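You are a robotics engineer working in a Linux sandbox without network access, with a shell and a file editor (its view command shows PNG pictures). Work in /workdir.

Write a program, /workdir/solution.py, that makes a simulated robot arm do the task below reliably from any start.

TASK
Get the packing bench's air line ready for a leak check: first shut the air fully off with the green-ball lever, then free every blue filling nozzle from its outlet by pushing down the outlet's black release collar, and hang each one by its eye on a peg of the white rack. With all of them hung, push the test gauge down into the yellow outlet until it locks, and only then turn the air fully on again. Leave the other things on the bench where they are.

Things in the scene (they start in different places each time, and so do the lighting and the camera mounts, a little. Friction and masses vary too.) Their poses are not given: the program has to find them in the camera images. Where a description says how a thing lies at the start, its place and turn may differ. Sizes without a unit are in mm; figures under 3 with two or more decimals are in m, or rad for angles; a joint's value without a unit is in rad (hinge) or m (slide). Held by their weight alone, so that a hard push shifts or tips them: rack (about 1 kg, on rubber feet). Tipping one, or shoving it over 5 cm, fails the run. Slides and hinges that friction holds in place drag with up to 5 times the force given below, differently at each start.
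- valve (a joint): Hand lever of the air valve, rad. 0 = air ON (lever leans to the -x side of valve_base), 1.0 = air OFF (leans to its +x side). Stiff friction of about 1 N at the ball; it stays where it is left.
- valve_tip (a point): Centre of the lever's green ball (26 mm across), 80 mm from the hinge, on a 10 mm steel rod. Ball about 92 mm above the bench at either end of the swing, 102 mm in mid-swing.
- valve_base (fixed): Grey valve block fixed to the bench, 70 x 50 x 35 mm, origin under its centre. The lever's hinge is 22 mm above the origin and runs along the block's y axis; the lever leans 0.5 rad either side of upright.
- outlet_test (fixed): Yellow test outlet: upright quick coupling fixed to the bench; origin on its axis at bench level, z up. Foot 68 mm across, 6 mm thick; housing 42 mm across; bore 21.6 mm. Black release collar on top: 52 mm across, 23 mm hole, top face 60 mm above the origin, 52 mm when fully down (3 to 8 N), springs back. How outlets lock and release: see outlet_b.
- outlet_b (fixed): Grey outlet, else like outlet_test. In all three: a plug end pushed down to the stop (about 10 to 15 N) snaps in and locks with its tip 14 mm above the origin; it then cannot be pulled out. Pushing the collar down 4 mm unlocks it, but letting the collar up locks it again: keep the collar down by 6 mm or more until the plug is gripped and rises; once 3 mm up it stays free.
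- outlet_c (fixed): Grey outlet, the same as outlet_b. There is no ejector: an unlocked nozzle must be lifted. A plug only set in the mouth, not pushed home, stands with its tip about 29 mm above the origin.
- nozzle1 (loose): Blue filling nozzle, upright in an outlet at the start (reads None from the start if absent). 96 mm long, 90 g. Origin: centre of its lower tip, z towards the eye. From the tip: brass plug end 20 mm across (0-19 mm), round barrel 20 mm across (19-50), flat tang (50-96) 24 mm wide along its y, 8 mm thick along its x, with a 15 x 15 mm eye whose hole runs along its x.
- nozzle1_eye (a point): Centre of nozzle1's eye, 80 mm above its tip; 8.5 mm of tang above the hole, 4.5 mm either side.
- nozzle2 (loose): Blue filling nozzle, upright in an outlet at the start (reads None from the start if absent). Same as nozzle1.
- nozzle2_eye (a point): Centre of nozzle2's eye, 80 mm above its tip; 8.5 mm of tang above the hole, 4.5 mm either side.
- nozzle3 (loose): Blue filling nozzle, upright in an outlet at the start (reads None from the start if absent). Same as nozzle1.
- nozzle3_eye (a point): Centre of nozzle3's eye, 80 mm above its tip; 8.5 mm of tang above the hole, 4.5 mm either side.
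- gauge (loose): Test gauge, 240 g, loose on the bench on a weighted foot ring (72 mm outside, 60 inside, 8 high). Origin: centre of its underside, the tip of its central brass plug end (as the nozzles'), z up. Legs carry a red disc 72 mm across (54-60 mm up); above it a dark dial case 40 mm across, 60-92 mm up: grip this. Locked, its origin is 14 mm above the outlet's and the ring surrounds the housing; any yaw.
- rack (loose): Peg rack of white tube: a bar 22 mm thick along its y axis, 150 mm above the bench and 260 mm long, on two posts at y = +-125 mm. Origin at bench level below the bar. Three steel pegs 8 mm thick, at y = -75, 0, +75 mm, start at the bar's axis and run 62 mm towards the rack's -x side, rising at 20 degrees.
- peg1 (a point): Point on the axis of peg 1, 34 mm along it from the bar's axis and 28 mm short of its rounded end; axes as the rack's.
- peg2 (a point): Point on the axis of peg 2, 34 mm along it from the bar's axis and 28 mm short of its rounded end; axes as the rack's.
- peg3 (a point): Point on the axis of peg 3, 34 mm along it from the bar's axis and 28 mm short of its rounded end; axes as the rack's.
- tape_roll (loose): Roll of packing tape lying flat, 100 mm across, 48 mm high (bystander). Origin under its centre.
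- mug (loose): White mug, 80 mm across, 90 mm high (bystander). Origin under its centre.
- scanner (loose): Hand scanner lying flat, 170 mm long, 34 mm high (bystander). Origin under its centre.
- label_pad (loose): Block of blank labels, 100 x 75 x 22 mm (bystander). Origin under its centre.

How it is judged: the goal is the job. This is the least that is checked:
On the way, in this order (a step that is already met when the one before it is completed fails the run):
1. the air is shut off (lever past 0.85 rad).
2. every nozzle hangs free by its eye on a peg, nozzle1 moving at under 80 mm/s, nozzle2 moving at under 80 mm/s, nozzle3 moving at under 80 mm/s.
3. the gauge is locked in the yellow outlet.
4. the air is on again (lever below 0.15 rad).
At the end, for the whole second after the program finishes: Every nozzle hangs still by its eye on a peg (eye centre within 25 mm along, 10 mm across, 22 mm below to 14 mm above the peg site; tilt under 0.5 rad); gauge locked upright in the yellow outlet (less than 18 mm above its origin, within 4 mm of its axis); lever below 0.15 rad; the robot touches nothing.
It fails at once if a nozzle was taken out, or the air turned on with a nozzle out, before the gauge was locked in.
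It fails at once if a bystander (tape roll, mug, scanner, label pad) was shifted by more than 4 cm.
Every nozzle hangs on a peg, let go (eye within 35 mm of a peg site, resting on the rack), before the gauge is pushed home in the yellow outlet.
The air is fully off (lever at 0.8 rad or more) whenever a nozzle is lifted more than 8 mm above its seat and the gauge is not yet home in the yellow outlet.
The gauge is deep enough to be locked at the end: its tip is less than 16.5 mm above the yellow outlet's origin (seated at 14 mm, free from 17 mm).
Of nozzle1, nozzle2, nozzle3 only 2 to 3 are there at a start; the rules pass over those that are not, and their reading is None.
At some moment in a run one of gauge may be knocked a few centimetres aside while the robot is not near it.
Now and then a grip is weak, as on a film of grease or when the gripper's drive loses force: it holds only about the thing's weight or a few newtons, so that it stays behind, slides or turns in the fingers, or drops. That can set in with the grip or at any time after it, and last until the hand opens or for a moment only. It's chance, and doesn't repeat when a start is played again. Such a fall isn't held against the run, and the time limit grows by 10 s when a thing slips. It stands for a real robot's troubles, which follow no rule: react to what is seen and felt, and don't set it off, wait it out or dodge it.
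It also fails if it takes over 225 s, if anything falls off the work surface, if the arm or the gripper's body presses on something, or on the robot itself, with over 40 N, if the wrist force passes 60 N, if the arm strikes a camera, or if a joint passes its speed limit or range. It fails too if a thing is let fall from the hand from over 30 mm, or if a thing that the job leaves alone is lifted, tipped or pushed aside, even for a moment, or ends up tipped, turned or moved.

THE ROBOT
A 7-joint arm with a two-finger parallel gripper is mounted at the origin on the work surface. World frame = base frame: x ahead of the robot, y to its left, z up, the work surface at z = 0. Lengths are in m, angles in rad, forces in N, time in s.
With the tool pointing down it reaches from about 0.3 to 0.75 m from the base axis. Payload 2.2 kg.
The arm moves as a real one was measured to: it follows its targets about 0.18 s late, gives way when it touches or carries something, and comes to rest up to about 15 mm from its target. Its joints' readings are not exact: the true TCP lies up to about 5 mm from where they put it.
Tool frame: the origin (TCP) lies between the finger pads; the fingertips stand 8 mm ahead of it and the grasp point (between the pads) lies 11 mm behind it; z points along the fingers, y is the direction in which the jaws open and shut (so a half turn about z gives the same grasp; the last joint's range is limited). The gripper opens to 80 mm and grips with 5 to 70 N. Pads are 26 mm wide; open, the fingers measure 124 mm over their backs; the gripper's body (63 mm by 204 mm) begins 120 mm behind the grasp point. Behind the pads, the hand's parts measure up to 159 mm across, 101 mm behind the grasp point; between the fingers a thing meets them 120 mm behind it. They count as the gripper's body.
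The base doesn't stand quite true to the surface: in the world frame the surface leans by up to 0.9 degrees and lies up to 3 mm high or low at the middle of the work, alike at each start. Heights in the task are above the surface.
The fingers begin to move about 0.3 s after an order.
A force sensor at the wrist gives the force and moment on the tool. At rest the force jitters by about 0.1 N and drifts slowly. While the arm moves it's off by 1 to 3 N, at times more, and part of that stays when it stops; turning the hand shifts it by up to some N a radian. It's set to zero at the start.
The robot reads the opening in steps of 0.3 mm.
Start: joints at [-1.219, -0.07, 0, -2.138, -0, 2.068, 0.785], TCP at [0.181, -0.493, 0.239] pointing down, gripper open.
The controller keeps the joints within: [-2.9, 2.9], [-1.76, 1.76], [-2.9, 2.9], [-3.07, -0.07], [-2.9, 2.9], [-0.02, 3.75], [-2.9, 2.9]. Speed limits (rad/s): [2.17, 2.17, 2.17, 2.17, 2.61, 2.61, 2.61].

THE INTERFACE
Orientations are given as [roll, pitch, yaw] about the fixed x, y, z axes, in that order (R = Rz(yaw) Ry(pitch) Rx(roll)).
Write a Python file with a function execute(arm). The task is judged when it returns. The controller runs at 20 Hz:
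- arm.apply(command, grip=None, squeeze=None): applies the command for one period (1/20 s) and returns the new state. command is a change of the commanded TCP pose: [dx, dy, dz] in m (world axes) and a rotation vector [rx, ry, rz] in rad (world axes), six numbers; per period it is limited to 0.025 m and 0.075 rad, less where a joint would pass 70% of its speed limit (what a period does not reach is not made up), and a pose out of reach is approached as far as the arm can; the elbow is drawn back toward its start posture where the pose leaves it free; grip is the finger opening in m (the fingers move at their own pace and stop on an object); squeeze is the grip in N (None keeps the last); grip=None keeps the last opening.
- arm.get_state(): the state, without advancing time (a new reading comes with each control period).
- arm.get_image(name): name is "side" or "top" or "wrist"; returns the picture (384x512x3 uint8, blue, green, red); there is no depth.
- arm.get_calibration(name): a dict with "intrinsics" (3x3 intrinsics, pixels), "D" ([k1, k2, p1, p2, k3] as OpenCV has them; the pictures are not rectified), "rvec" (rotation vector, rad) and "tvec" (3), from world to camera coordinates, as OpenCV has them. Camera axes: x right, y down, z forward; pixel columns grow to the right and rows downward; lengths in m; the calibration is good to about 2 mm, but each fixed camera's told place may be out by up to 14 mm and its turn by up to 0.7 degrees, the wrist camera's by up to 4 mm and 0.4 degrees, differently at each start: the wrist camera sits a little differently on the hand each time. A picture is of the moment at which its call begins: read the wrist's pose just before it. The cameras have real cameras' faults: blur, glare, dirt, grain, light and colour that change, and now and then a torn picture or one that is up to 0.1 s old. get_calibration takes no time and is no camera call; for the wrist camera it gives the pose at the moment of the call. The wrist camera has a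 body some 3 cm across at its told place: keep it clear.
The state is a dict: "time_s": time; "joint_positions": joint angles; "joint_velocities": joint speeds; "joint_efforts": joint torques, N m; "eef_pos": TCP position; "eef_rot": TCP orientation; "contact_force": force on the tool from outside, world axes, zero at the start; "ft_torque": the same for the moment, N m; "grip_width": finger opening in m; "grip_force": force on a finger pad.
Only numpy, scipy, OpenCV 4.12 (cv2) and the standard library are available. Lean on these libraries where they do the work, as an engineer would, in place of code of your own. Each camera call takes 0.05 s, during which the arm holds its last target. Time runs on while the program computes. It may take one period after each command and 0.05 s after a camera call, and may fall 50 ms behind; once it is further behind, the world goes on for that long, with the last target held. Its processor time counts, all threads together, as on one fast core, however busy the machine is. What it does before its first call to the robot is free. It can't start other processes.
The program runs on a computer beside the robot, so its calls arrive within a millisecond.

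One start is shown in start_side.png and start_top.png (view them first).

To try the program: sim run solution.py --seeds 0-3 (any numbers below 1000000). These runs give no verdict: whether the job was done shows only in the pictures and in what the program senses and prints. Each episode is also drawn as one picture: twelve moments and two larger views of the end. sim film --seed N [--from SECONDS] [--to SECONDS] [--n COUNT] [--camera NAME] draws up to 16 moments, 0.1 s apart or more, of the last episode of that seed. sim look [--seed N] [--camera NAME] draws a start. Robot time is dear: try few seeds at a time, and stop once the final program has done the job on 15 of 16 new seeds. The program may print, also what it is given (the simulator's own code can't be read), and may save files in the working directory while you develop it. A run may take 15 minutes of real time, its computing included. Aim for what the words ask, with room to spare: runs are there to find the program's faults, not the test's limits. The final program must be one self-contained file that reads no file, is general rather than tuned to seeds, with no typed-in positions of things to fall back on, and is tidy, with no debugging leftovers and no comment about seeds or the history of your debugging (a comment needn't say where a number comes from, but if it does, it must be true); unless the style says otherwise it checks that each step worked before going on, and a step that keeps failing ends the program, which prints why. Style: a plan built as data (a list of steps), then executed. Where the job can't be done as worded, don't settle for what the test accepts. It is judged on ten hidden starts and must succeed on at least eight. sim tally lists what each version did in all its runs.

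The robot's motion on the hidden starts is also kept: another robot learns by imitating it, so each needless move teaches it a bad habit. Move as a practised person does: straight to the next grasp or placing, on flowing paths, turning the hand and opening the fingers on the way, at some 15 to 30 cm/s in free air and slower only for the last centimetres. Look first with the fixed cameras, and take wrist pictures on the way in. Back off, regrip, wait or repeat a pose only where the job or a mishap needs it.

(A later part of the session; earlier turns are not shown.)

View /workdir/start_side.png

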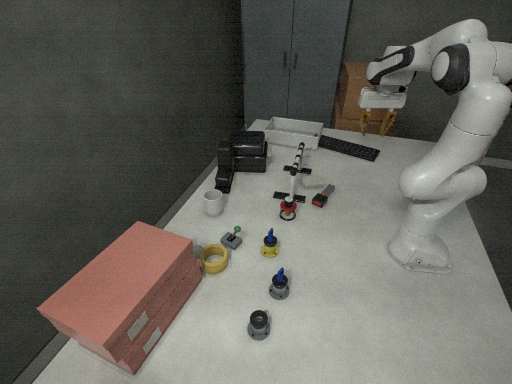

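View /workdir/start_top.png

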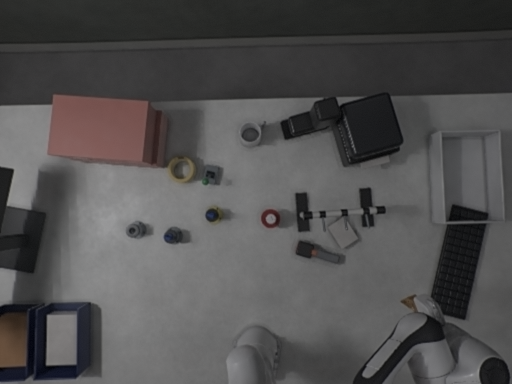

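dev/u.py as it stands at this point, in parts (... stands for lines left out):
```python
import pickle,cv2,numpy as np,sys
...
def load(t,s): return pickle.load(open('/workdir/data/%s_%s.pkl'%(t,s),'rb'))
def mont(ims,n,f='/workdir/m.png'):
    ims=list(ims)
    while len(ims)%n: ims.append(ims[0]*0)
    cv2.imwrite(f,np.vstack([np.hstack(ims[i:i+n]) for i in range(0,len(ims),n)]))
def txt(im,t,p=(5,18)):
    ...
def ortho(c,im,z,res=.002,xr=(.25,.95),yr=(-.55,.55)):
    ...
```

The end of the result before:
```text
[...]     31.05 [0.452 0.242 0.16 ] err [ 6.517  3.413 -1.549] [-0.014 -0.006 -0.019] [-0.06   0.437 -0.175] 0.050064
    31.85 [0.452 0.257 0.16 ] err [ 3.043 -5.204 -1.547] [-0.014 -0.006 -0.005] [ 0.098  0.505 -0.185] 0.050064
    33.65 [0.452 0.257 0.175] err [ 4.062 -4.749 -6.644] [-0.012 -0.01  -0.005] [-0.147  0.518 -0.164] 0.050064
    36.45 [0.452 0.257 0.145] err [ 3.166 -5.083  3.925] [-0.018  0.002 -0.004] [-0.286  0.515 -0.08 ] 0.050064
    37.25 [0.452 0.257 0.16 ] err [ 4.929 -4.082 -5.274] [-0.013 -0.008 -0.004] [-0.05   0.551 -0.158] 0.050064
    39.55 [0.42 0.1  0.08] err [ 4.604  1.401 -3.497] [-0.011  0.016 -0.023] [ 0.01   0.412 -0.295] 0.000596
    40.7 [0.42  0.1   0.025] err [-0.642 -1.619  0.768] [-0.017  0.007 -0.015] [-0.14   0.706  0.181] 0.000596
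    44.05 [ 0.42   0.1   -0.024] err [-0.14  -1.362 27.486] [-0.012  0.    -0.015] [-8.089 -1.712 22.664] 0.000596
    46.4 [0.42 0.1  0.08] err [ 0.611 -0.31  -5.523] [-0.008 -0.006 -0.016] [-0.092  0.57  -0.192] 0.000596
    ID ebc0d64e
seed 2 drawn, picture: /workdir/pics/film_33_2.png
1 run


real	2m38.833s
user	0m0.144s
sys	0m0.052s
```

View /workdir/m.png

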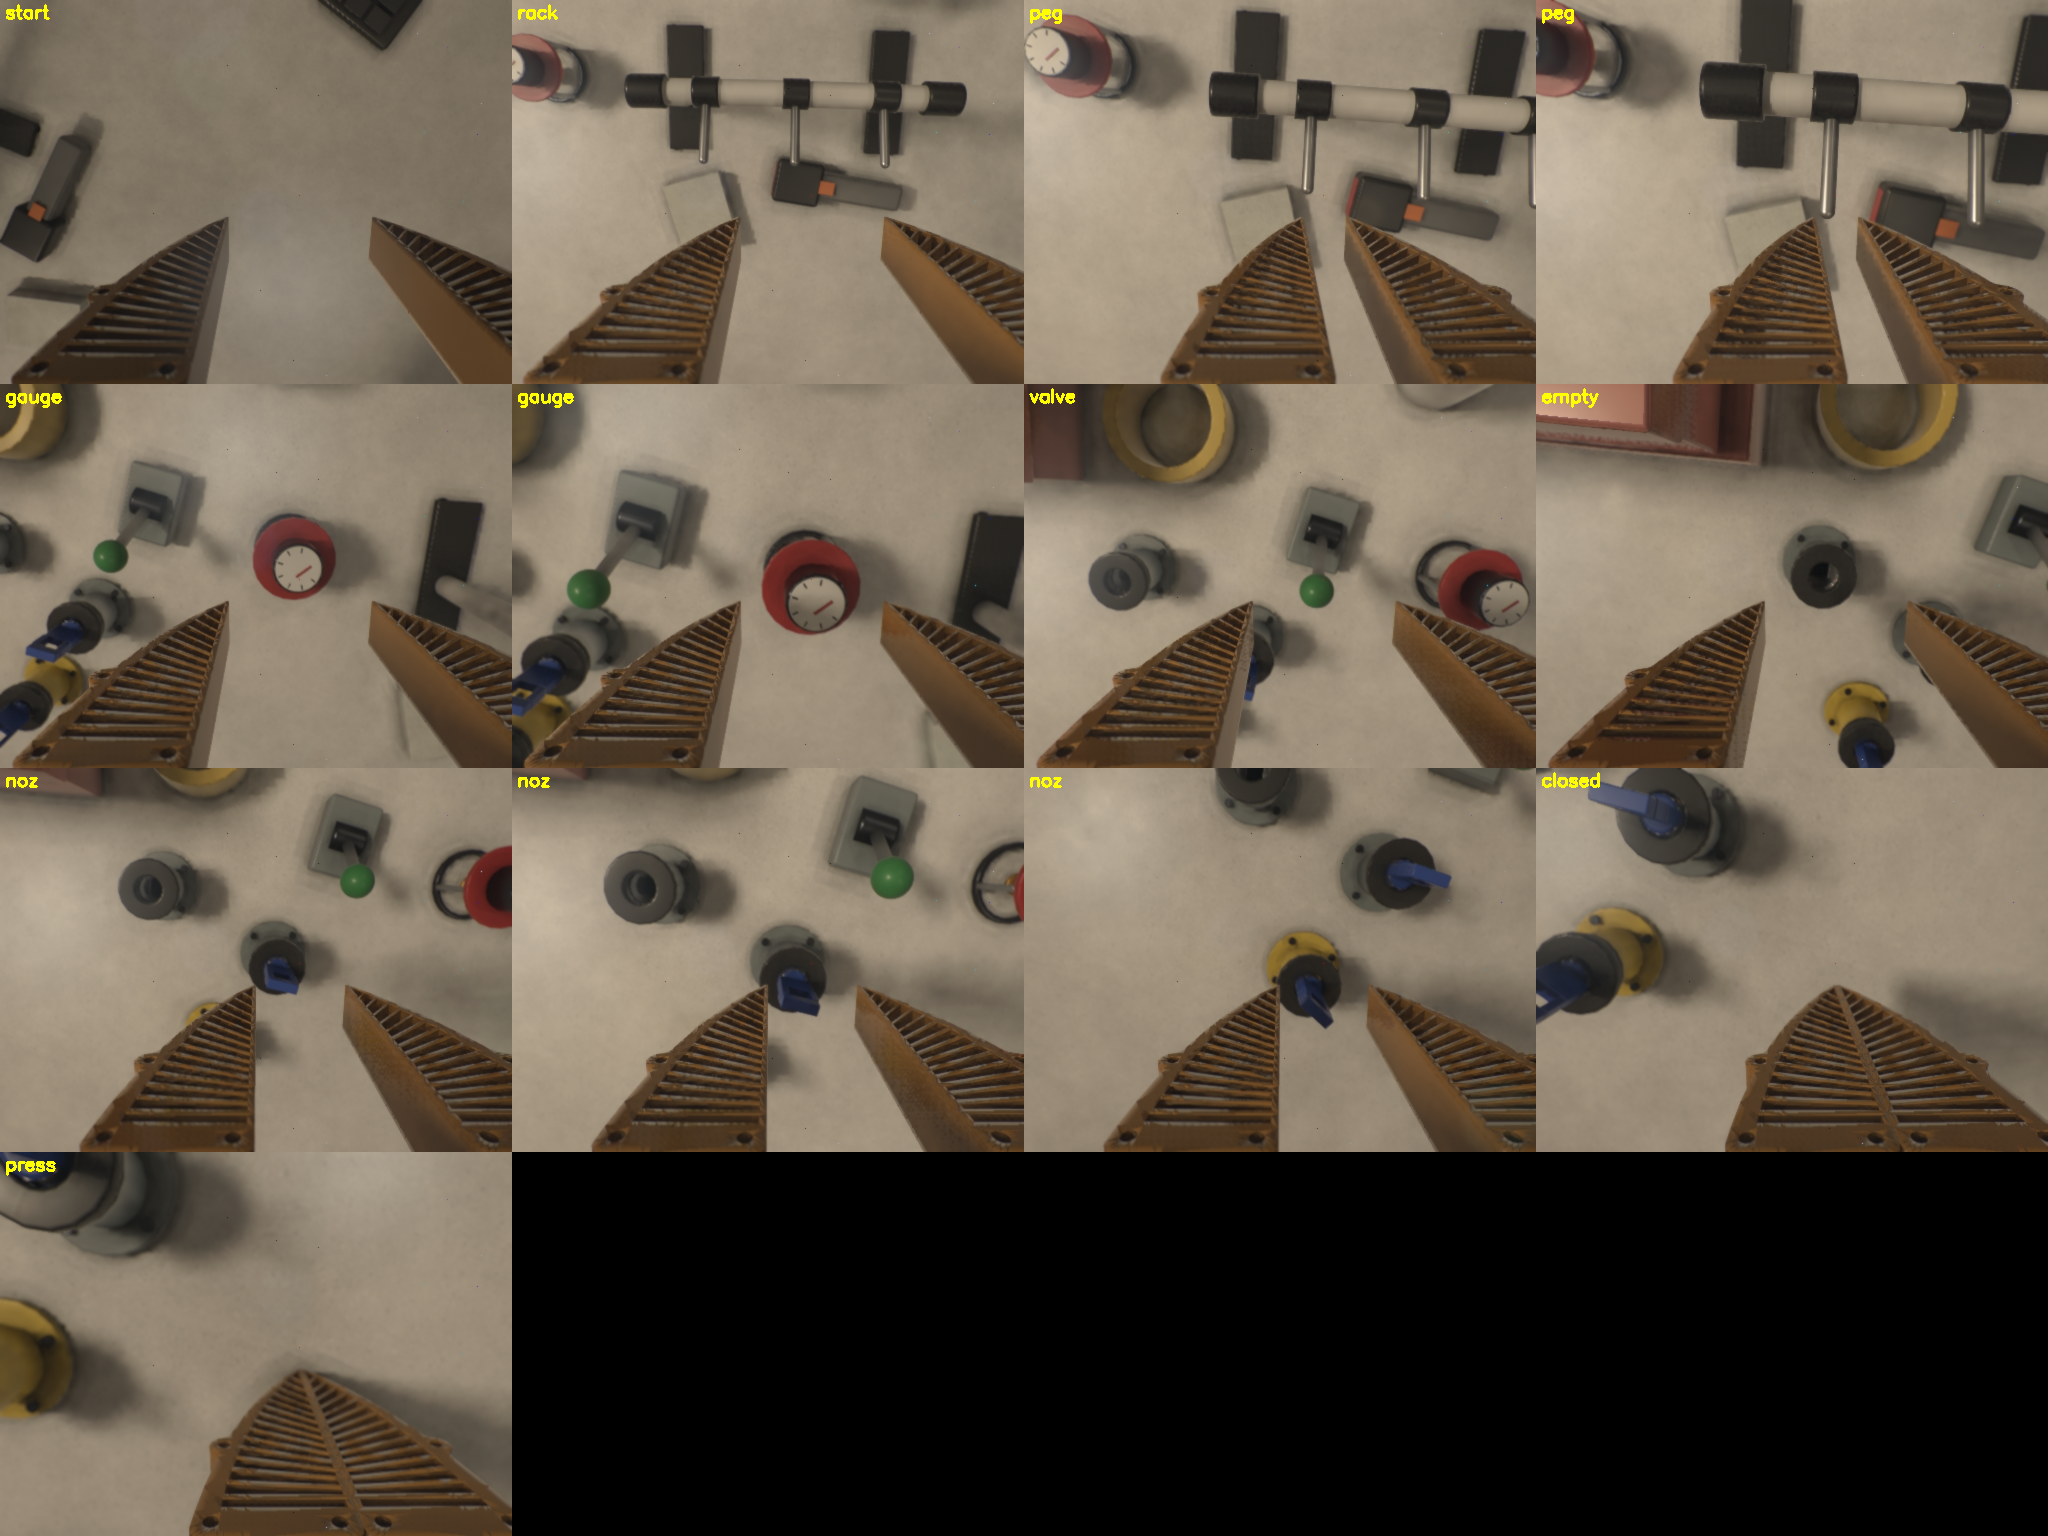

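```bash
cd /workdir/dev; cat >> u.py <<'E'
from scipy.spatial.transform import Rotation as Ro
DH=[(0,.333,0),(0,0,-np.pi/2),(0,.316,np.pi/2),(.0825,0,np.pi/2),(-.0825,.384,-np.pi/2),(0,0,np.pi/2),(.088,0,np.pi/2)]
def fk(q,L=.107+.2):
    T=np.eye(4);Z=[];O=[]
    for (a,d,al),t in zip(DH,q):
        c,s,ca,sa=np.cos(t),np.sin(t),np.cos(al),np.sin(al)
        T=T@np.array([[c,-s,0,a],[s*ca,c*ca,-sa,-d*sa],[s*sa,c*sa,ca,d*ca],[0,0,0,1]]);Z.append(T[:3,2]);O.append(T[:3,3])
    p=T[:3,3]+L*T[:3,2];R=T[:3,:3]@Ro.from_euler('z',-np.pi/4).as_matrix()
    Z=np.array(Z);return p,R,np.vstack([np.cross(Z,p-np.array(O)).T,Z.T])
def plot(rows,f='/workdir/m.png',W=1800,H=200):
    out=[];cols=[(255,0,0),(0,150,0),(0,0,255),(0,160,200),(200,0,200),(0,0,0),(200,200,0)]
    for name,t,ys in rows:
        im=np.full((H,W,3),255,'u1');ys=np.array(ys,float).reshape(len(t),-1);t=np.array(t);lo,hi=np.nanmin(ys),np.nanmax(ys)+1e-9
        X=lambda x:(x-t[0])/(t[-1]-t[0])*(W-1);Y=lambda y:(H-5)-(y-lo)/(hi-lo)*(H-10)
        for s in range(int(np.ceil(t[0])),int(t[-1])+1):
            cv2.line(im,(int(X(s)),0),(int(X(s)),H),(225,)*3);cv2.putText(im,str(s),(int(X(s)),H-3),0,.35,(90,)*3)
        cv2.line(im,(0,int(Y(0))),(W,int(Y(0))),(170,)*3)
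        for k in range(ys.shape[1]): cv2.polylines(im,[(np.c_[X(t),Y(ys[:,k])]*16).astype('i4')],False,cols[k%7],1,cv2.LINE_AA,4)
        cv2.putText(im,'%s [%.4g %.4g]'%(name,lo,hi),(5,15),0,.55,(0,0,0));im[-1]=0;out.append(im)
    cv2.imwrite(f,np.vstack(out))
E
python3 -c "
from u import *
L,I=load('p1',2)
for s in L[::200]:
  p,R,J=fk(s['joint_positions'],0); print(R.T@(s['eef_pos']-p),(Ro.from_matrix(R).inv()*Ro.from_euler('xyz',s['eef_rot'])).as_rotvec(),s['joint_positions'])
for t,s,c,im in I[:5]:
  R=Ro.from_euler('xyz',s['eef_rot']).as_matrix();Rc=cv2.Rodrigues(c['rvec'])[0];print(R.T@(-Rc.T@c['tvec']-s['eef_pos']),Ro.from_matrix(R.T@Rc.T).as_rotvec())
p,R,J=fk(L[0]['joint_positions'],0);LL=(R.T@(L[0]['eef_pos']-p))[2]
q0=np.array([-1.219,-.07,0,-2.138,0,2.068,.785]);q=q0.copy();Q=[]
for s in L:
  q[2]=s['joint_positions'][2]*0+q[2]
  for _ in range(3):
    p,R,J=fk(q,LL);e=np.r_[s['cp']-p,(Ro.from_rotvec(s['cr'])*Ro.from_matrix(R).inv()).as_rotvec()]
    q=q+np.linalg.pinv(J)@e
  # nullspace: closest to measured
  for _ in range(3):
    p,R,J=fk(q,LL);Ji=np.linalg.pinv(J);e=np.r_[s['cp']-p,(Ro.from_rotvec(s['cr'])*Ro.from_matrix(R).inv()).as_rotvec()]
    q=q+Ji@e+(np.eye(7)-Ji@J)@(s['joint_positions']-q)
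  Q.append(q.copy())
Q=np.array(Q);M=np.array([s['joint_positions'] for s in L]);V=np.array([s['joint_velocities'] for s in L]);t=[s['time_s'] for s in L]
pickle.dump((t,Q,M,V),open('../data/q.pkl','wb'))
plot([('j%d'%j,t,np.clip(np.c_[Q[:,j]-M[:,j],V[:,j]*.18],-.04,.04)) for j in range(7)]+[('F',t,np.clip([s['contact_force'] for s in L],-4,4)),('q3',t,M[:,2])])
for s in L[-110:-40:2]: print(s['time_s'],s['cp'][2],s['eef_pos'],s['contact_force'],s['ft_torque'])
"
```

View /workdir/m.png

```text
[ 0.     -0.      0.3043] [ 0.     -0.      0.0004] [-1.219  -0.0714  0.     -2.1374 -0.      2.0677  0.785 ]
[ 0.     -0.      0.3043] [ 0.     -0.      0.0004] [-0.1148  0.2765  0.1044 -2.0143 -0.0229  2.2801  0.7781]
[-0.     -0.      0.3043] [ 0.     -0.      0.0004] [ 0.4547  0.0262  0.0587 -2.248  -0.0216  2.2776  1.2951]
[-0.     -0.      0.3043] [ 0.     -0.      0.0004] [ 0.5117  0.0113 -0.0113 -2.2613 -0.0198  2.2723  1.3145]
[-0.     -0.      0.3043] [ 0.     -0.      0.0004] [ 0.3163  0.0756 -0.0792 -2.62   -0.0198  2.6837  1.055 ]
[ 0.0667 -0.0234 -0.1771] [-0.1817 -0.1831  1.5636]
[ 0.0667 -0.0234 -0.1771] [-0.1817 -0.1831  1.5636]
[ 0.0667 -0.0234 -0.1771] [-0.1817 -0.1831  1.5636]
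[ 0.0667 -0.0234 -0.1771] [-0.1817 -0.1831  1.5636]
[ 0.0667 -0.0234 -0.1771] [-0.1817 -0.1831  1.5636]
40.9 0.020999999999999998 [0.4198 0.0985 0.0259] [ 0.0526  0.6482 -0.1071] [0.002  0.0326 0.0046]
41.0 0.018999999999999996 [0.4202 0.0987 0.0256] [0.1029 0.6825 0.3447] [-0.0075  0.0167  0.0009]
41.1 0.016999999999999994 [0.4204 0.0987 0.0245] [-0.3377  0.5644 -0.132 ] [-0.0108  0.0314 -0.0027]
41.2 0.014999999999999993 [0.4203 0.0987 0.0226] [-0.2831  0.4528  0.4342] [-0.0038  0.0273 -0.0102]
41.3 0.01299999999999999 [0.4202 0.0986 0.0204] [-0.2579  0.3952  0.0636] [ 0.008   0.0388 -0.0066]
41.4 0.010999999999999989 [0.4201 0.0986 0.0182] [-0.5162  0.8036 -0.025 ] [ 0.0007  0.031  -0.0061]
41.5 0.008999999999999987 [0.42   0.0985 0.016 ] [ 0.0239  0.3967 -0.1989] [-0.0007  0.0302  0.0005]
41.6 0.006999999999999986 [0.4199 0.0985 0.0139] [0.1108 0.49   0.1052] [-0.0119  0.0341  0.0083]
41.7 0.004999999999999986 [0.4198 0.0985 0.0119] [0.2026 0.4179 0.0417] [0.0077 0.0242 0.0008]
41.8 0.002999999999999986 [0.4198 0.0985 0.01  ] [-0.3948  0.6508 -0.6568] [ 0.0043  0.0271 -0.0094]
41.9 0.0009999999999999861 [0.4197 0.0985 0.008 ] [-0.2527  0.63    0.1144] [-0.008   0.0216  0.0042]
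42.0 -0.001000000000000014 [0.4196 0.0985 0.006 ] [-0.3216  0.6409  0.3774] [-0.0159  0.0469 -0.0011]
42.1 -0.003000000000000014 [0.4196 0.0985 0.0043] [-2.5812  0.1898  7.2366] [-0.1999  0.7402 -0.005 ]
42.2 -0.005000000000000014 [0.4197 0.0985 0.0043] [-2.4078 -0.1484  7.5932] [-0.2204  0.8242 -0.0252]
42.3 -0.007000000000000014 [0.4197 0.0985 0.0043] [-2.6721 -0.2049  7.8626] [-0.2303  0.8622 -0.0116]
42.4 -0.009000000000000015 [0.4197 0.0985 0.0043] [-2.9483 -0.2869  7.8823] [-0.2624  0.9402  0.0046]
42.5 -0.011000000000000017 [0.4198 0.0986 0.0041] [-3.4567 -0.4672  9.6698] [-0.3285  1.1578 -0.0193]
42.6 -0.013000000000000018 [0.4198 0.0986 0.0041] [-4.0499 -0.62   11.0682] [-0.3764  1.3245 -0.0134]
42.7 -0.01500000000000002 [0.4198 0.0986 0.004 ] [-4.8969 -0.9716 12.8736] [-0.4065  1.5415 -0.0096]
42.8 -0.017000000000000022 [0.4198 0.0986 0.0039] [-5.304  -0.7532 14.514 ] [-0.4793  1.7072 -0.0284]
42.9 -0.019000000000000024 [0.4198 0.0986 0.0038] [-5.7418 -1.1535 16.2347] [-0.5295  1.8748 -0.0213]
43.0 -0.021000000000000026 [0.4198 0.0986 0.0037] [-6.519  -1.3698 18.0102] [-0.5752  2.0606 -0.0199]
43.1 -0.023000000000000027 [0.4198 0.0986 0.0036] [-7.2467 -1.4231 19.9224] [-0.6345  2.2555 -0.0222]
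43.2 -0.024000000000000028 [0.4199 0.0986 0.0035] [-7.7748 -1.5349 21.6294] [-0.664   2.4384 -0.0115]
43.3 -0.024000000000000028 [0.4199 0.0986 0.0035] [-8.0793 -1.627  22.6689] [-0.7001  2.5579 -0.0176]
43.4 -0.024000000000000028 [0.4199 0.0986 0.0035] [-8.0125 -1.6659 22.429 ] [-0.6981  2.5317 -0.0105]
43.5 -0.024000000000000028 [0.4199 0.0986 0.0035] [-8.0369 -1.6143 22.4166] [-0.7046  2.5416 -0.0231]
43.6 -0.024000000000000028 [0.4199 0.0986 0.0035] [-8.0104 -1.6572 22.4604] [-0.7075  2.5348 -0.0233]
43.7 -0.024000000000000028 [0.4199 0.0986 0.0035] [-8.1172 -1.6869 22.5641] [-0.711   2.5604 -0.0044]
43.8 -0.024000000000000028 [0.4199 0.0986 0.0035] [-8.0309 -1.5803 22.4689] [-0.6958  2.5434 -0.0203]
43.9 -0.024000000000000028 [0.4199 0.0986 0.0035] [-7.985  -1.6222 22.5557] [-0.7123  2.5501 -0.0143]
44.0 -0.024000000000000028 [0.4198 0.0986 0.0035] [-8.0532 -1.7839 22.5441] [-0.6988  2.5423 -0.0164]
44.15 -0.023661037037037064 [0.4199 0.0986 0.0035] [-8.1293 -1.6984 22.7243] [-0.7124  2.5617 -0.0075]
44.25 -0.021088000000000027 [0.4199 0.0986 0.0035] [-8.0892 -1.6109 22.5987] [-0.7214  2.5523 -0.0242]
44.35 -0.016296296296296323 [0.4199 0.0986 0.0035] [-8.0125 -1.659  22.6703] [-0.7033  2.5683 -0.0232]
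```

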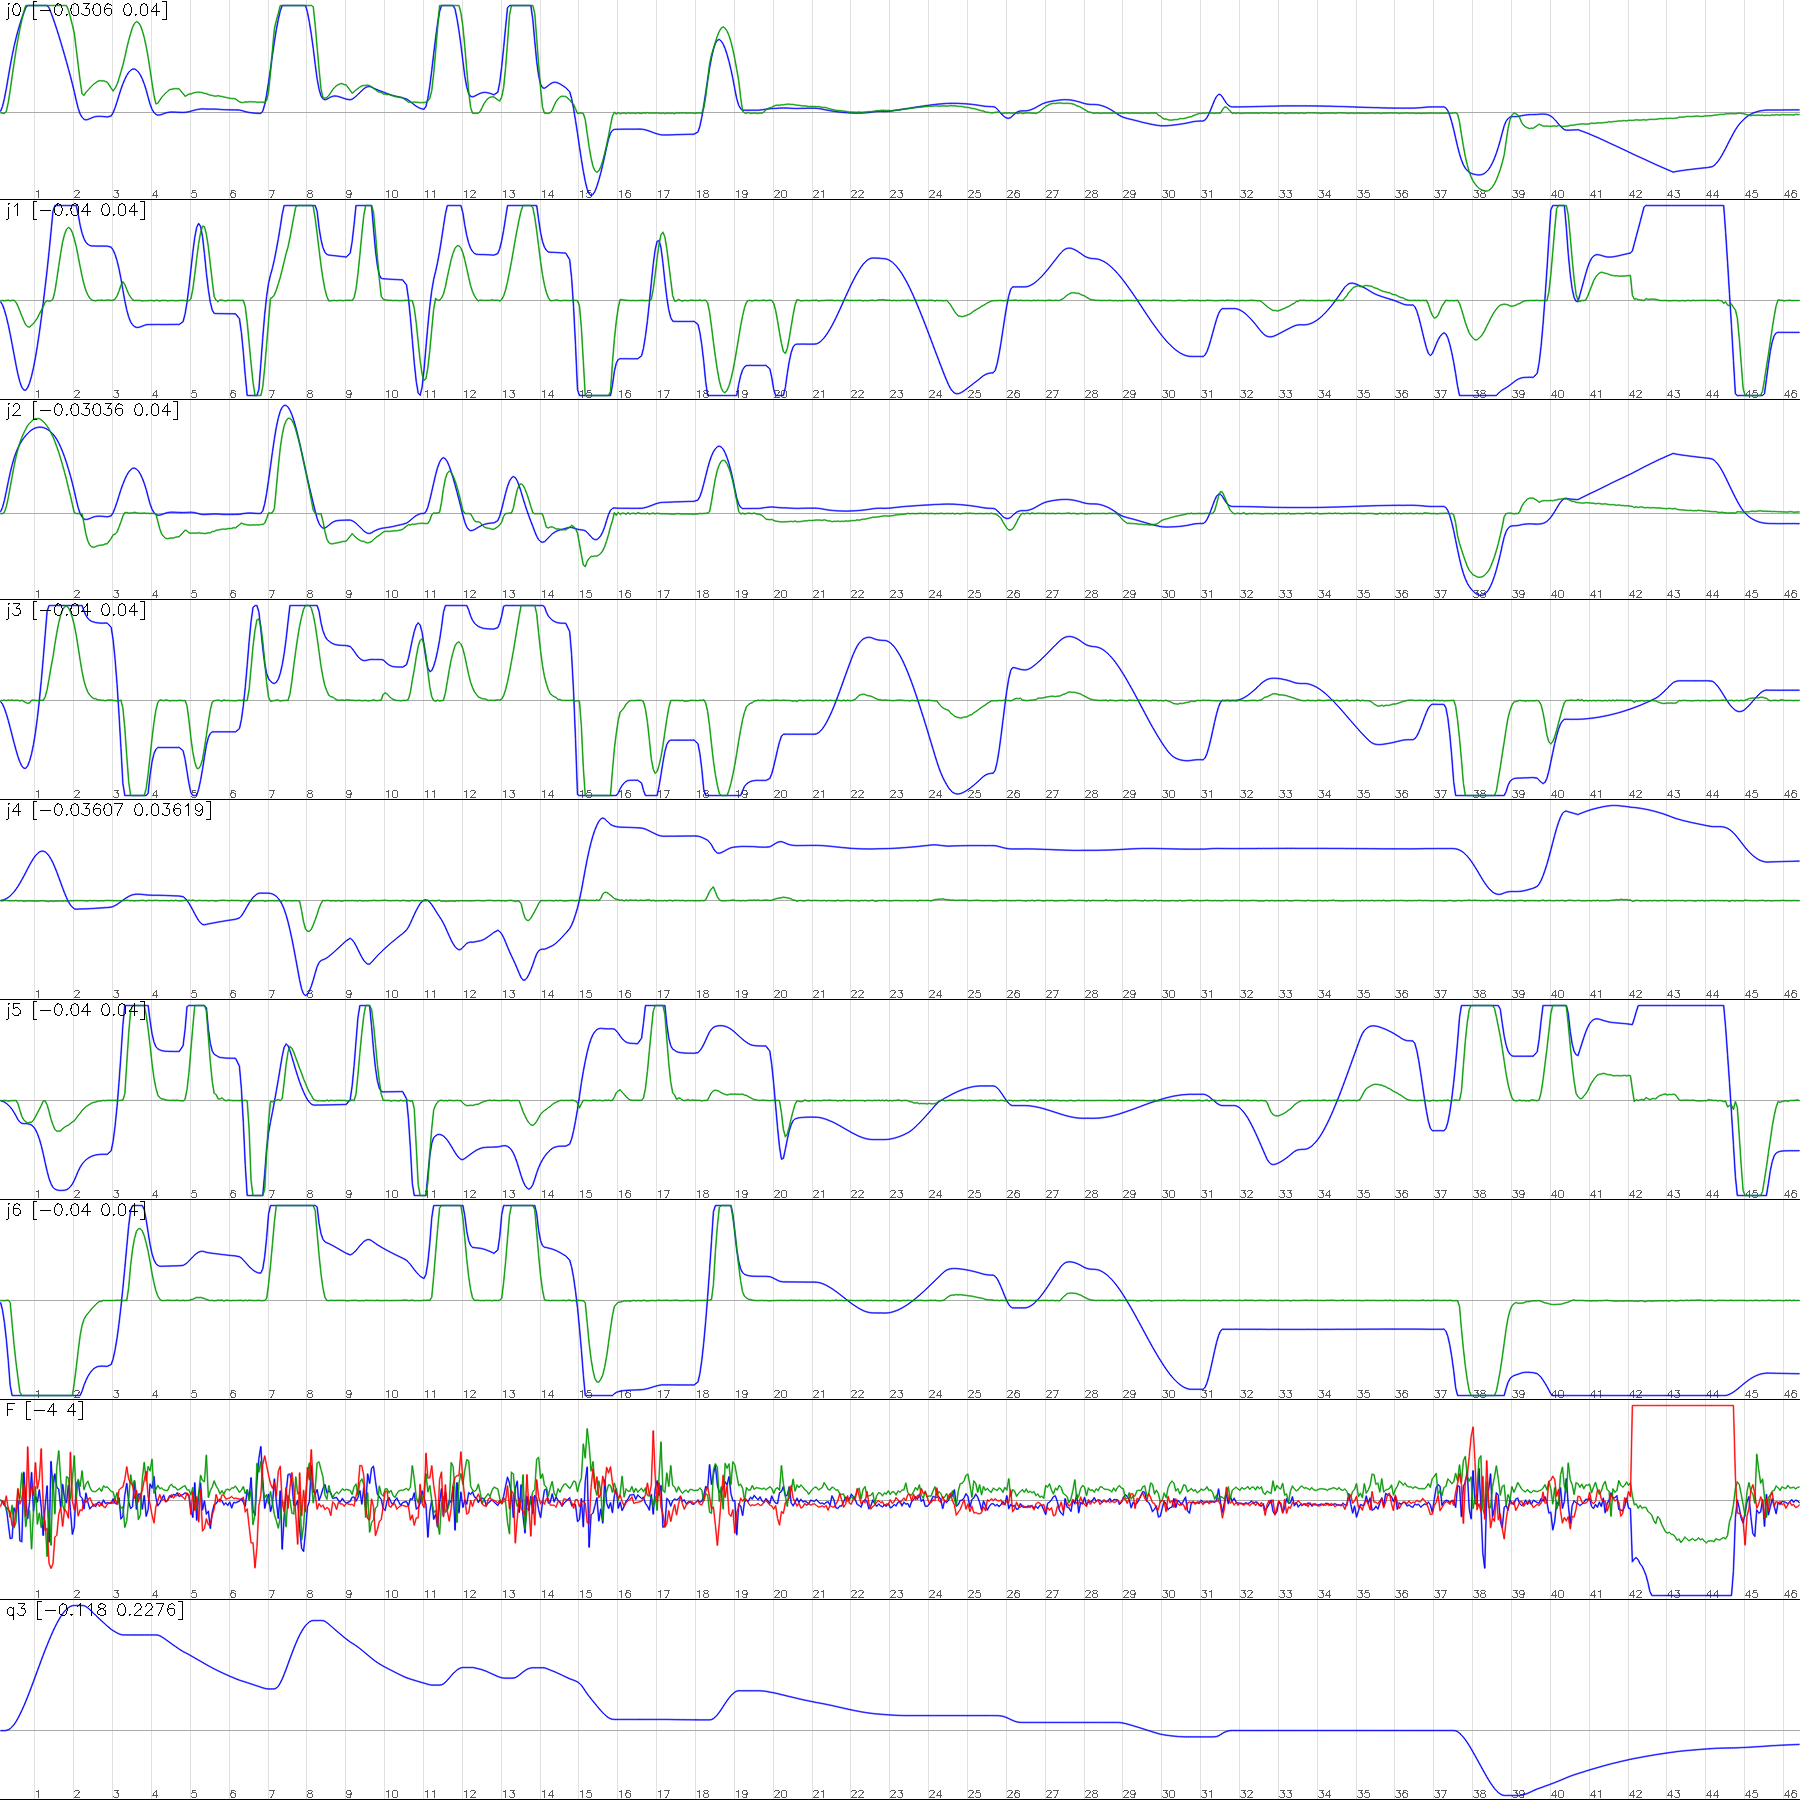

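```bash
cd /workdir/dev; cat > id.py <<'E'
from u import *
L,I=load('p1',2);LL=.3043
q0=np.array([-1.219,-.07,0,-2.138,0,2.068,.785])
M=np.array([s['joint_positions'] for s in L]);V=np.array([s['joint_velocities'] for s in L]);t=np.array([s['time_s'] for s in L]);E=np.array([s['joint_efforts'] for s in L])
def cmd(k):
  q=q0.copy();Q=[]
  for s in L:
    for it in range(3):
      p,R,J=fk(q,LL);Ji=np.linalg.pinv(J);e=np.r_[s['cp']+[0,0,-.001]-p,(Ro.from_rotvec(s['cr'])*Ro.from_matrix(R).inv()).as_rotvec()]
      q=q+Ji@e+(it==0)*k*(np.eye(7)-Ji@J)@(q0-q)
    Q.append(q.copy())
  return np.array(Q)
for k in (.01,.015,.02,.025,.03,.04):
  Q=cmd(k);print(k,np.std((Q-M-.18*V)[:,2]))
k=min((.01,.015,.02,.025,.03,.04),key=lambda k:np.std((cmd(k)-M-.18*V)[:,2]));Q=cmd(k)
rows=[]
T=[]
for i in range(len(L)):
  J=fk(M[i],.107)[2];K=np.diag([40,30,50,25,35,25,10])+J.T@np.diag([400]*3+[15]*3)@J;D=np.diag([4,6,5,5,3,2,1])+J.T@np.diag([37]*3+[2]*3)@J
  T.append(K@(Q[max(i-1,0)]-M[i])-D@V[i]+fk(M[i],LL)[2][:3].T@L[i]['contact_force']*(t[i]>41.9))
T=np.array(T)
# gravity regressors
def greg(q):
  T=np.eye(4);Z=[];O=[];Rs=[]
  for (a,d,al),th in zip(DH,q):
    c,s,ca,sa=np.cos(th),np.sin(th),np.cos(al),np.sin(al)
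    T=T@np.array([[c,-s,0,a],[s*ca,c*ca,-sa,-d*sa],[s*sa,c*sa,ca,d*ca],[0,0,0,1]]);Z.append(T[:3,2]);O.append(T[:3,3]);Rs.append(T[:3,:3])
  A=np.zeros((7,28))
  for l in range(7):
    for j in range(l+1):
      A[j,4*l]=np.cross(Z[j],O[l]-O[j])[2];A[j,4*l+1:4*l+4]=np.cross(Z[j],Rs[l].T)[:,2]
  return np.c_[A,np.eye(7)]
A=np.array([greg(q) for q in M]);m=t<41.9
x=np.linalg.lstsq(A[m].reshape(-1,35),E[m].ravel(),rcond=1e-4)[0];Er=E-A@x
plot([('j%d'%j,t,np.clip(np.c_[T[:,j],V[:,j]*10,Er[:,j]],-3,3)) for j in range(7)],H=260)
pickle.dump((t,Q,M,V),open('../data/q.pkl','wb'))
E
python3 id.py
```

View /workdir/m.png

```text
0.01 0.2419173007950641
0.015 0.24580217896980316
0.02 0.24787927989212902
0.025 0.2491677097339039
0.03 0.2500555065597982
0.04 0.25122743381321794
```

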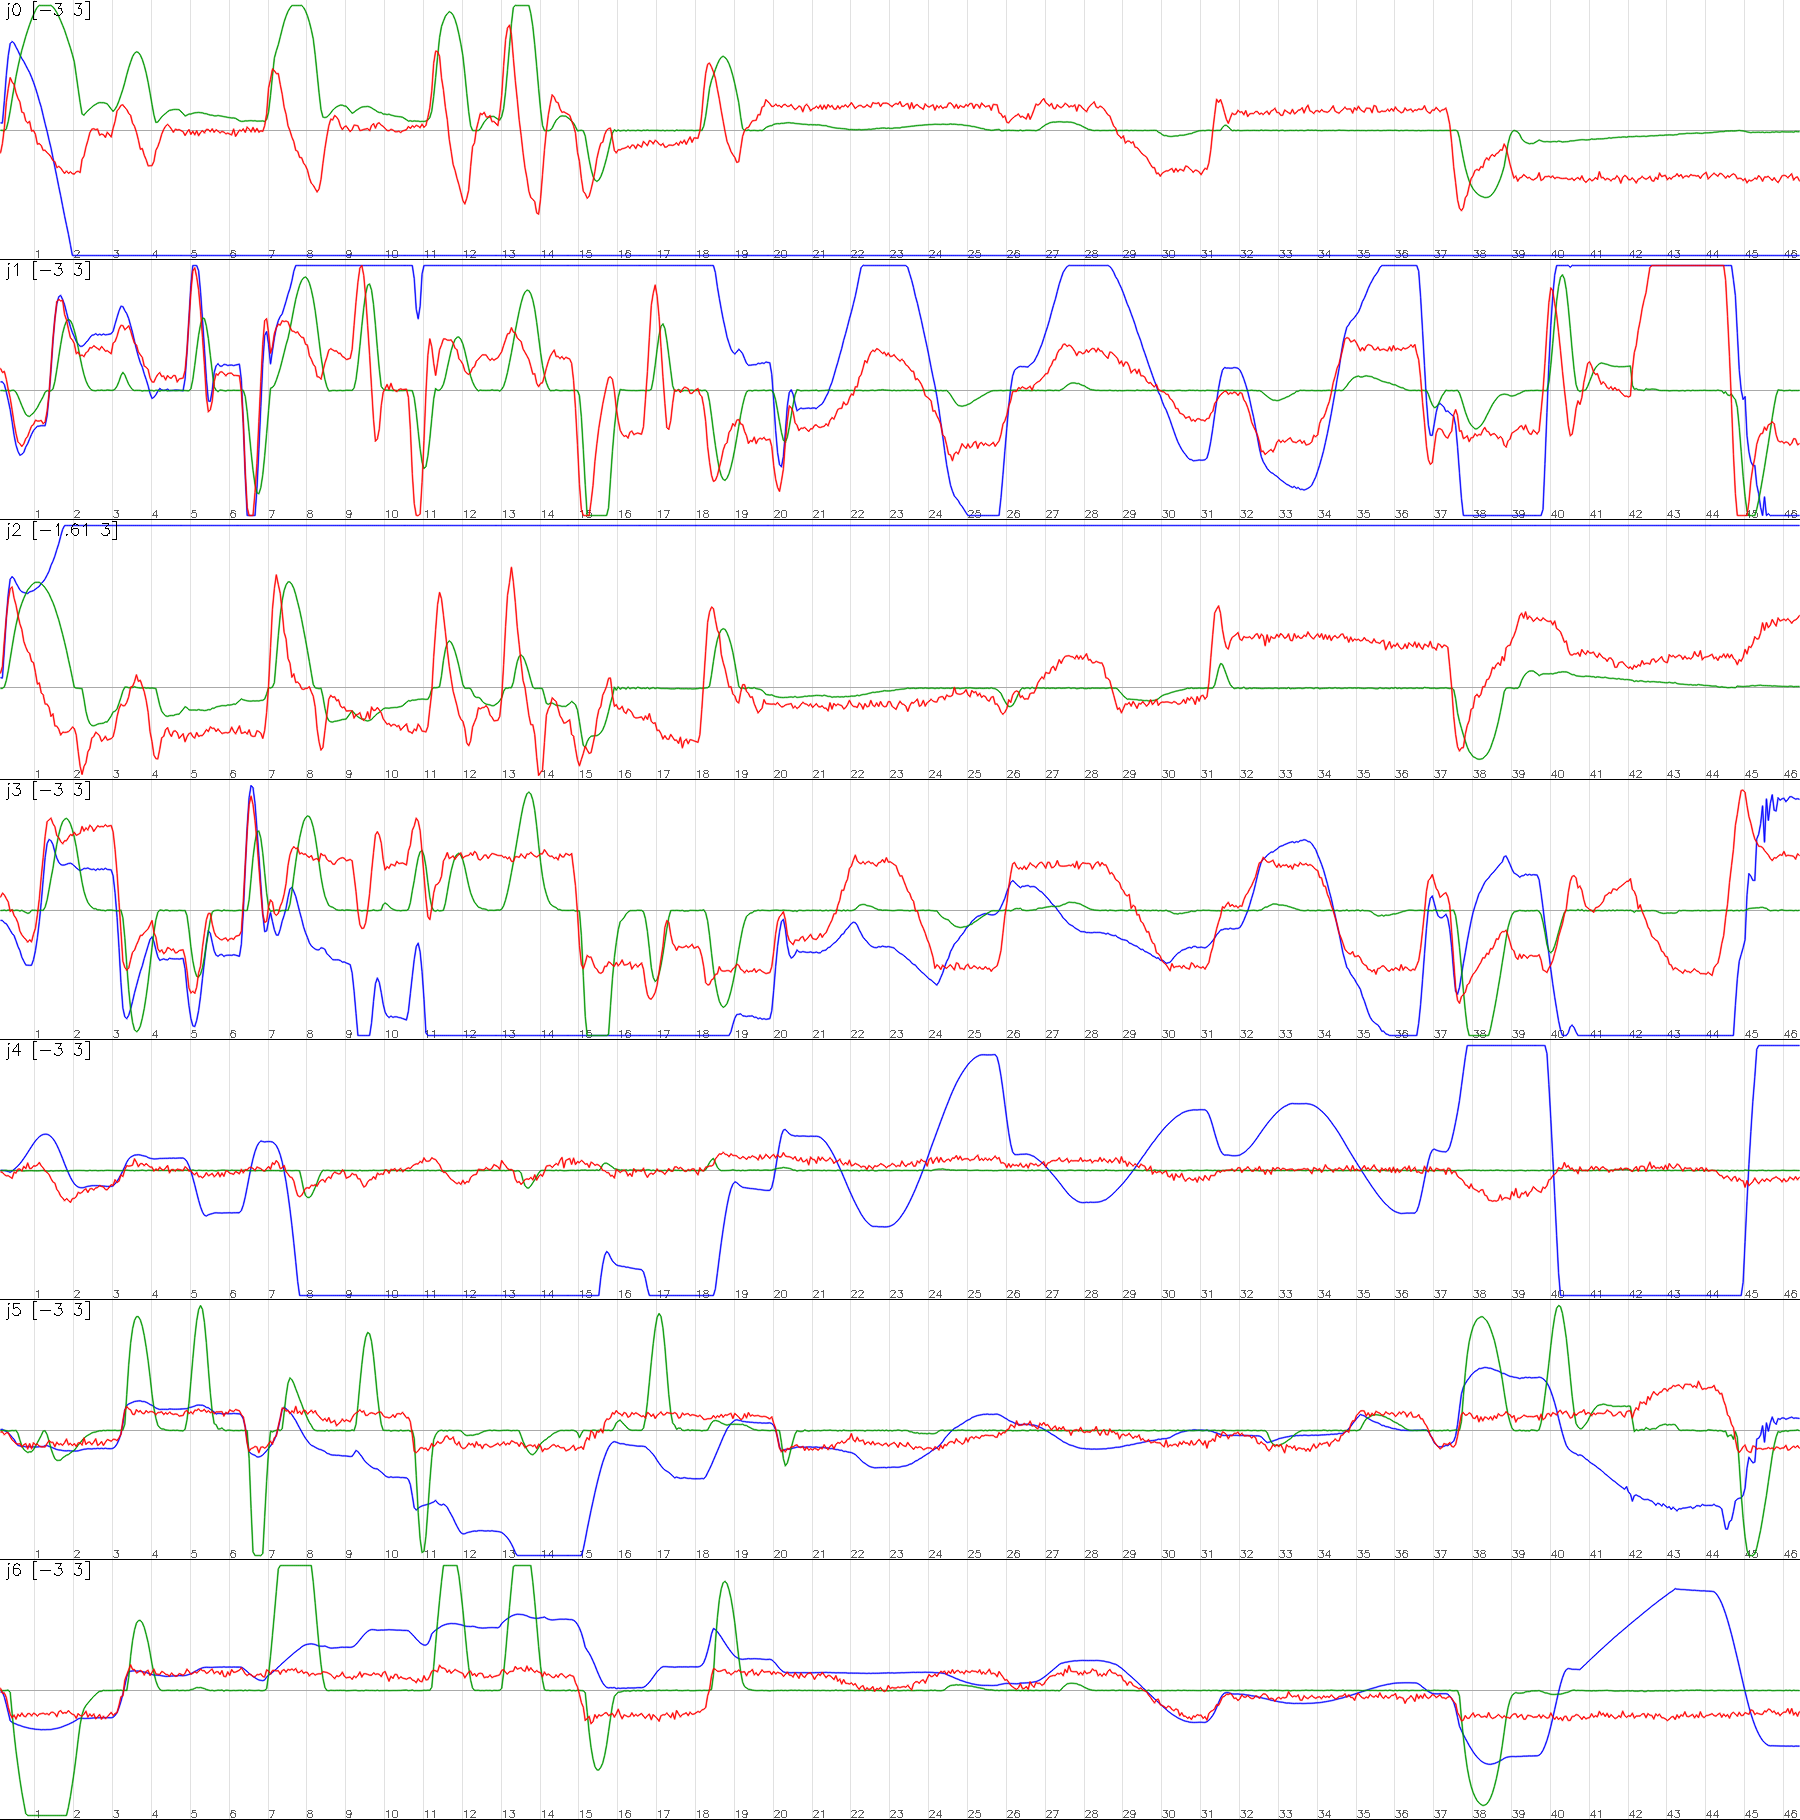

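```bash
cd /workdir/dev; python3 - <<'E'
s=open('id.py').read()
s=s.replace("@(q0-q)","@((q0-q)*[0,0,1,0,0,0,0])").replace("(.01,.015,.02,.025,.03,.04)","(.02,.03,.04,.05,.06,.08,.1)")
s=s[:s.index("plot([")]+'''
Js=[fk(q,.107)[2] for q in M];Jt=[fk(q,LL)[2] for q in M]
best=None
for dl in (0,.5,1,1.5,2):
  Qd=np.array([np.interp(t-dl*.05,t,Q[:,j]) for j in range(7)]).T
  B=[]
  for i in range(len(t)):
    e=Qd[i]-M[i];J=Js[i];v=V[i]
    B.append(np.c_[np.diag(e),J[:3].T@J[:3]@e,J[3:].T@J[3:]@e,-np.diag(v),-J[:3].T@J[:3]@v,-J[3:].T@J[3:]@v,A[i]])
  B=np.array(B).reshape(len(t)*7,-1);x=np.linalg.lstsq(B,E.ravel(),rcond=1e-6)[0];r=(B@x-E.ravel()).reshape(-1,7)
  print(dl,r.std(0),x[:18])
  if best is None or r.std()<best[0]: best=(r.std(),(B[:,:18]@x[:18]).reshape(-1,7),E-(B[:,18:]@x[18:]).reshape(-1,7))
plot([('j%d'%j,t,np.clip(np.c_[best[1][:,j],V[:,j]*10,best[2][:,j]],-3,3)) for j in range(7)],H=260)
'''
open('id.py','w').write(s)
E
python3 id.py
```

View /workdir/m.png

```text
0.02 0.03396831680343078
0.03 0.00982263337056305
0.04 0.013939697260346268
0.05 0.023899243399377067
0.06 0.03146904146597315
0.08 0.04171571103325901
0.1 0.048276079200770525
0 [0.4193 0.358  0.5125 0.3122 0.1075 0.1339 0.1093] [ 21.3489  31.5142   8.9711  24.8755  28.5504  22.8735  11.5979 284.5865   9.3012   1.1088   5.2225  -3.5044   5.6737   1.768    3.4088   1.7124  45.5828   2.4285]
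0.5 [0.3969 0.2584 0.484  0.2239 0.0977 0.1018 0.0891] [ 20.8912  29.9803  13.2177  24.3293  28.7625  24.7168  10.5442 344.9985  11.8415  -0.1756   4.7558  -4.1748   5.4046   1.3316   3.3925   1.3728  49.2048   2.5398]
1 [0.3829 0.1712 0.4504 0.1583 0.0971 0.0742 0.073 ] [ 20.5533  27.8894  17.8901  23.1027  28.1809  26.3463   9.2568 409.7657  14.6063  -1.6161   4.2933  -5.3682   4.9492   0.6102   3.2586   1.0527  51.0616   2.5398]
1.5 [0.3926 0.1768 0.4368 0.1686 0.1038 0.0623 0.0693] [ 20.2967  26.7115  20.557   21.83    27.5296  27.3029   8.2481 454.529   16.5891  -2.7772   3.9294  -6.6136   4.3159  -0.3999   2.8488   0.768   47.0033   2.3453]
2 [0.4361 0.28   0.4444 0.2397 0.1124 0.065  0.0747] [ 20.5082  26.3361  21.1261  20.8292  26.3491  27.6151   7.5336 478.2617  17.8341  -3.7452   3.6633  -8.021    3.6322  -1.6414   2.2814   0.5269  39.0201   2.0067]
```

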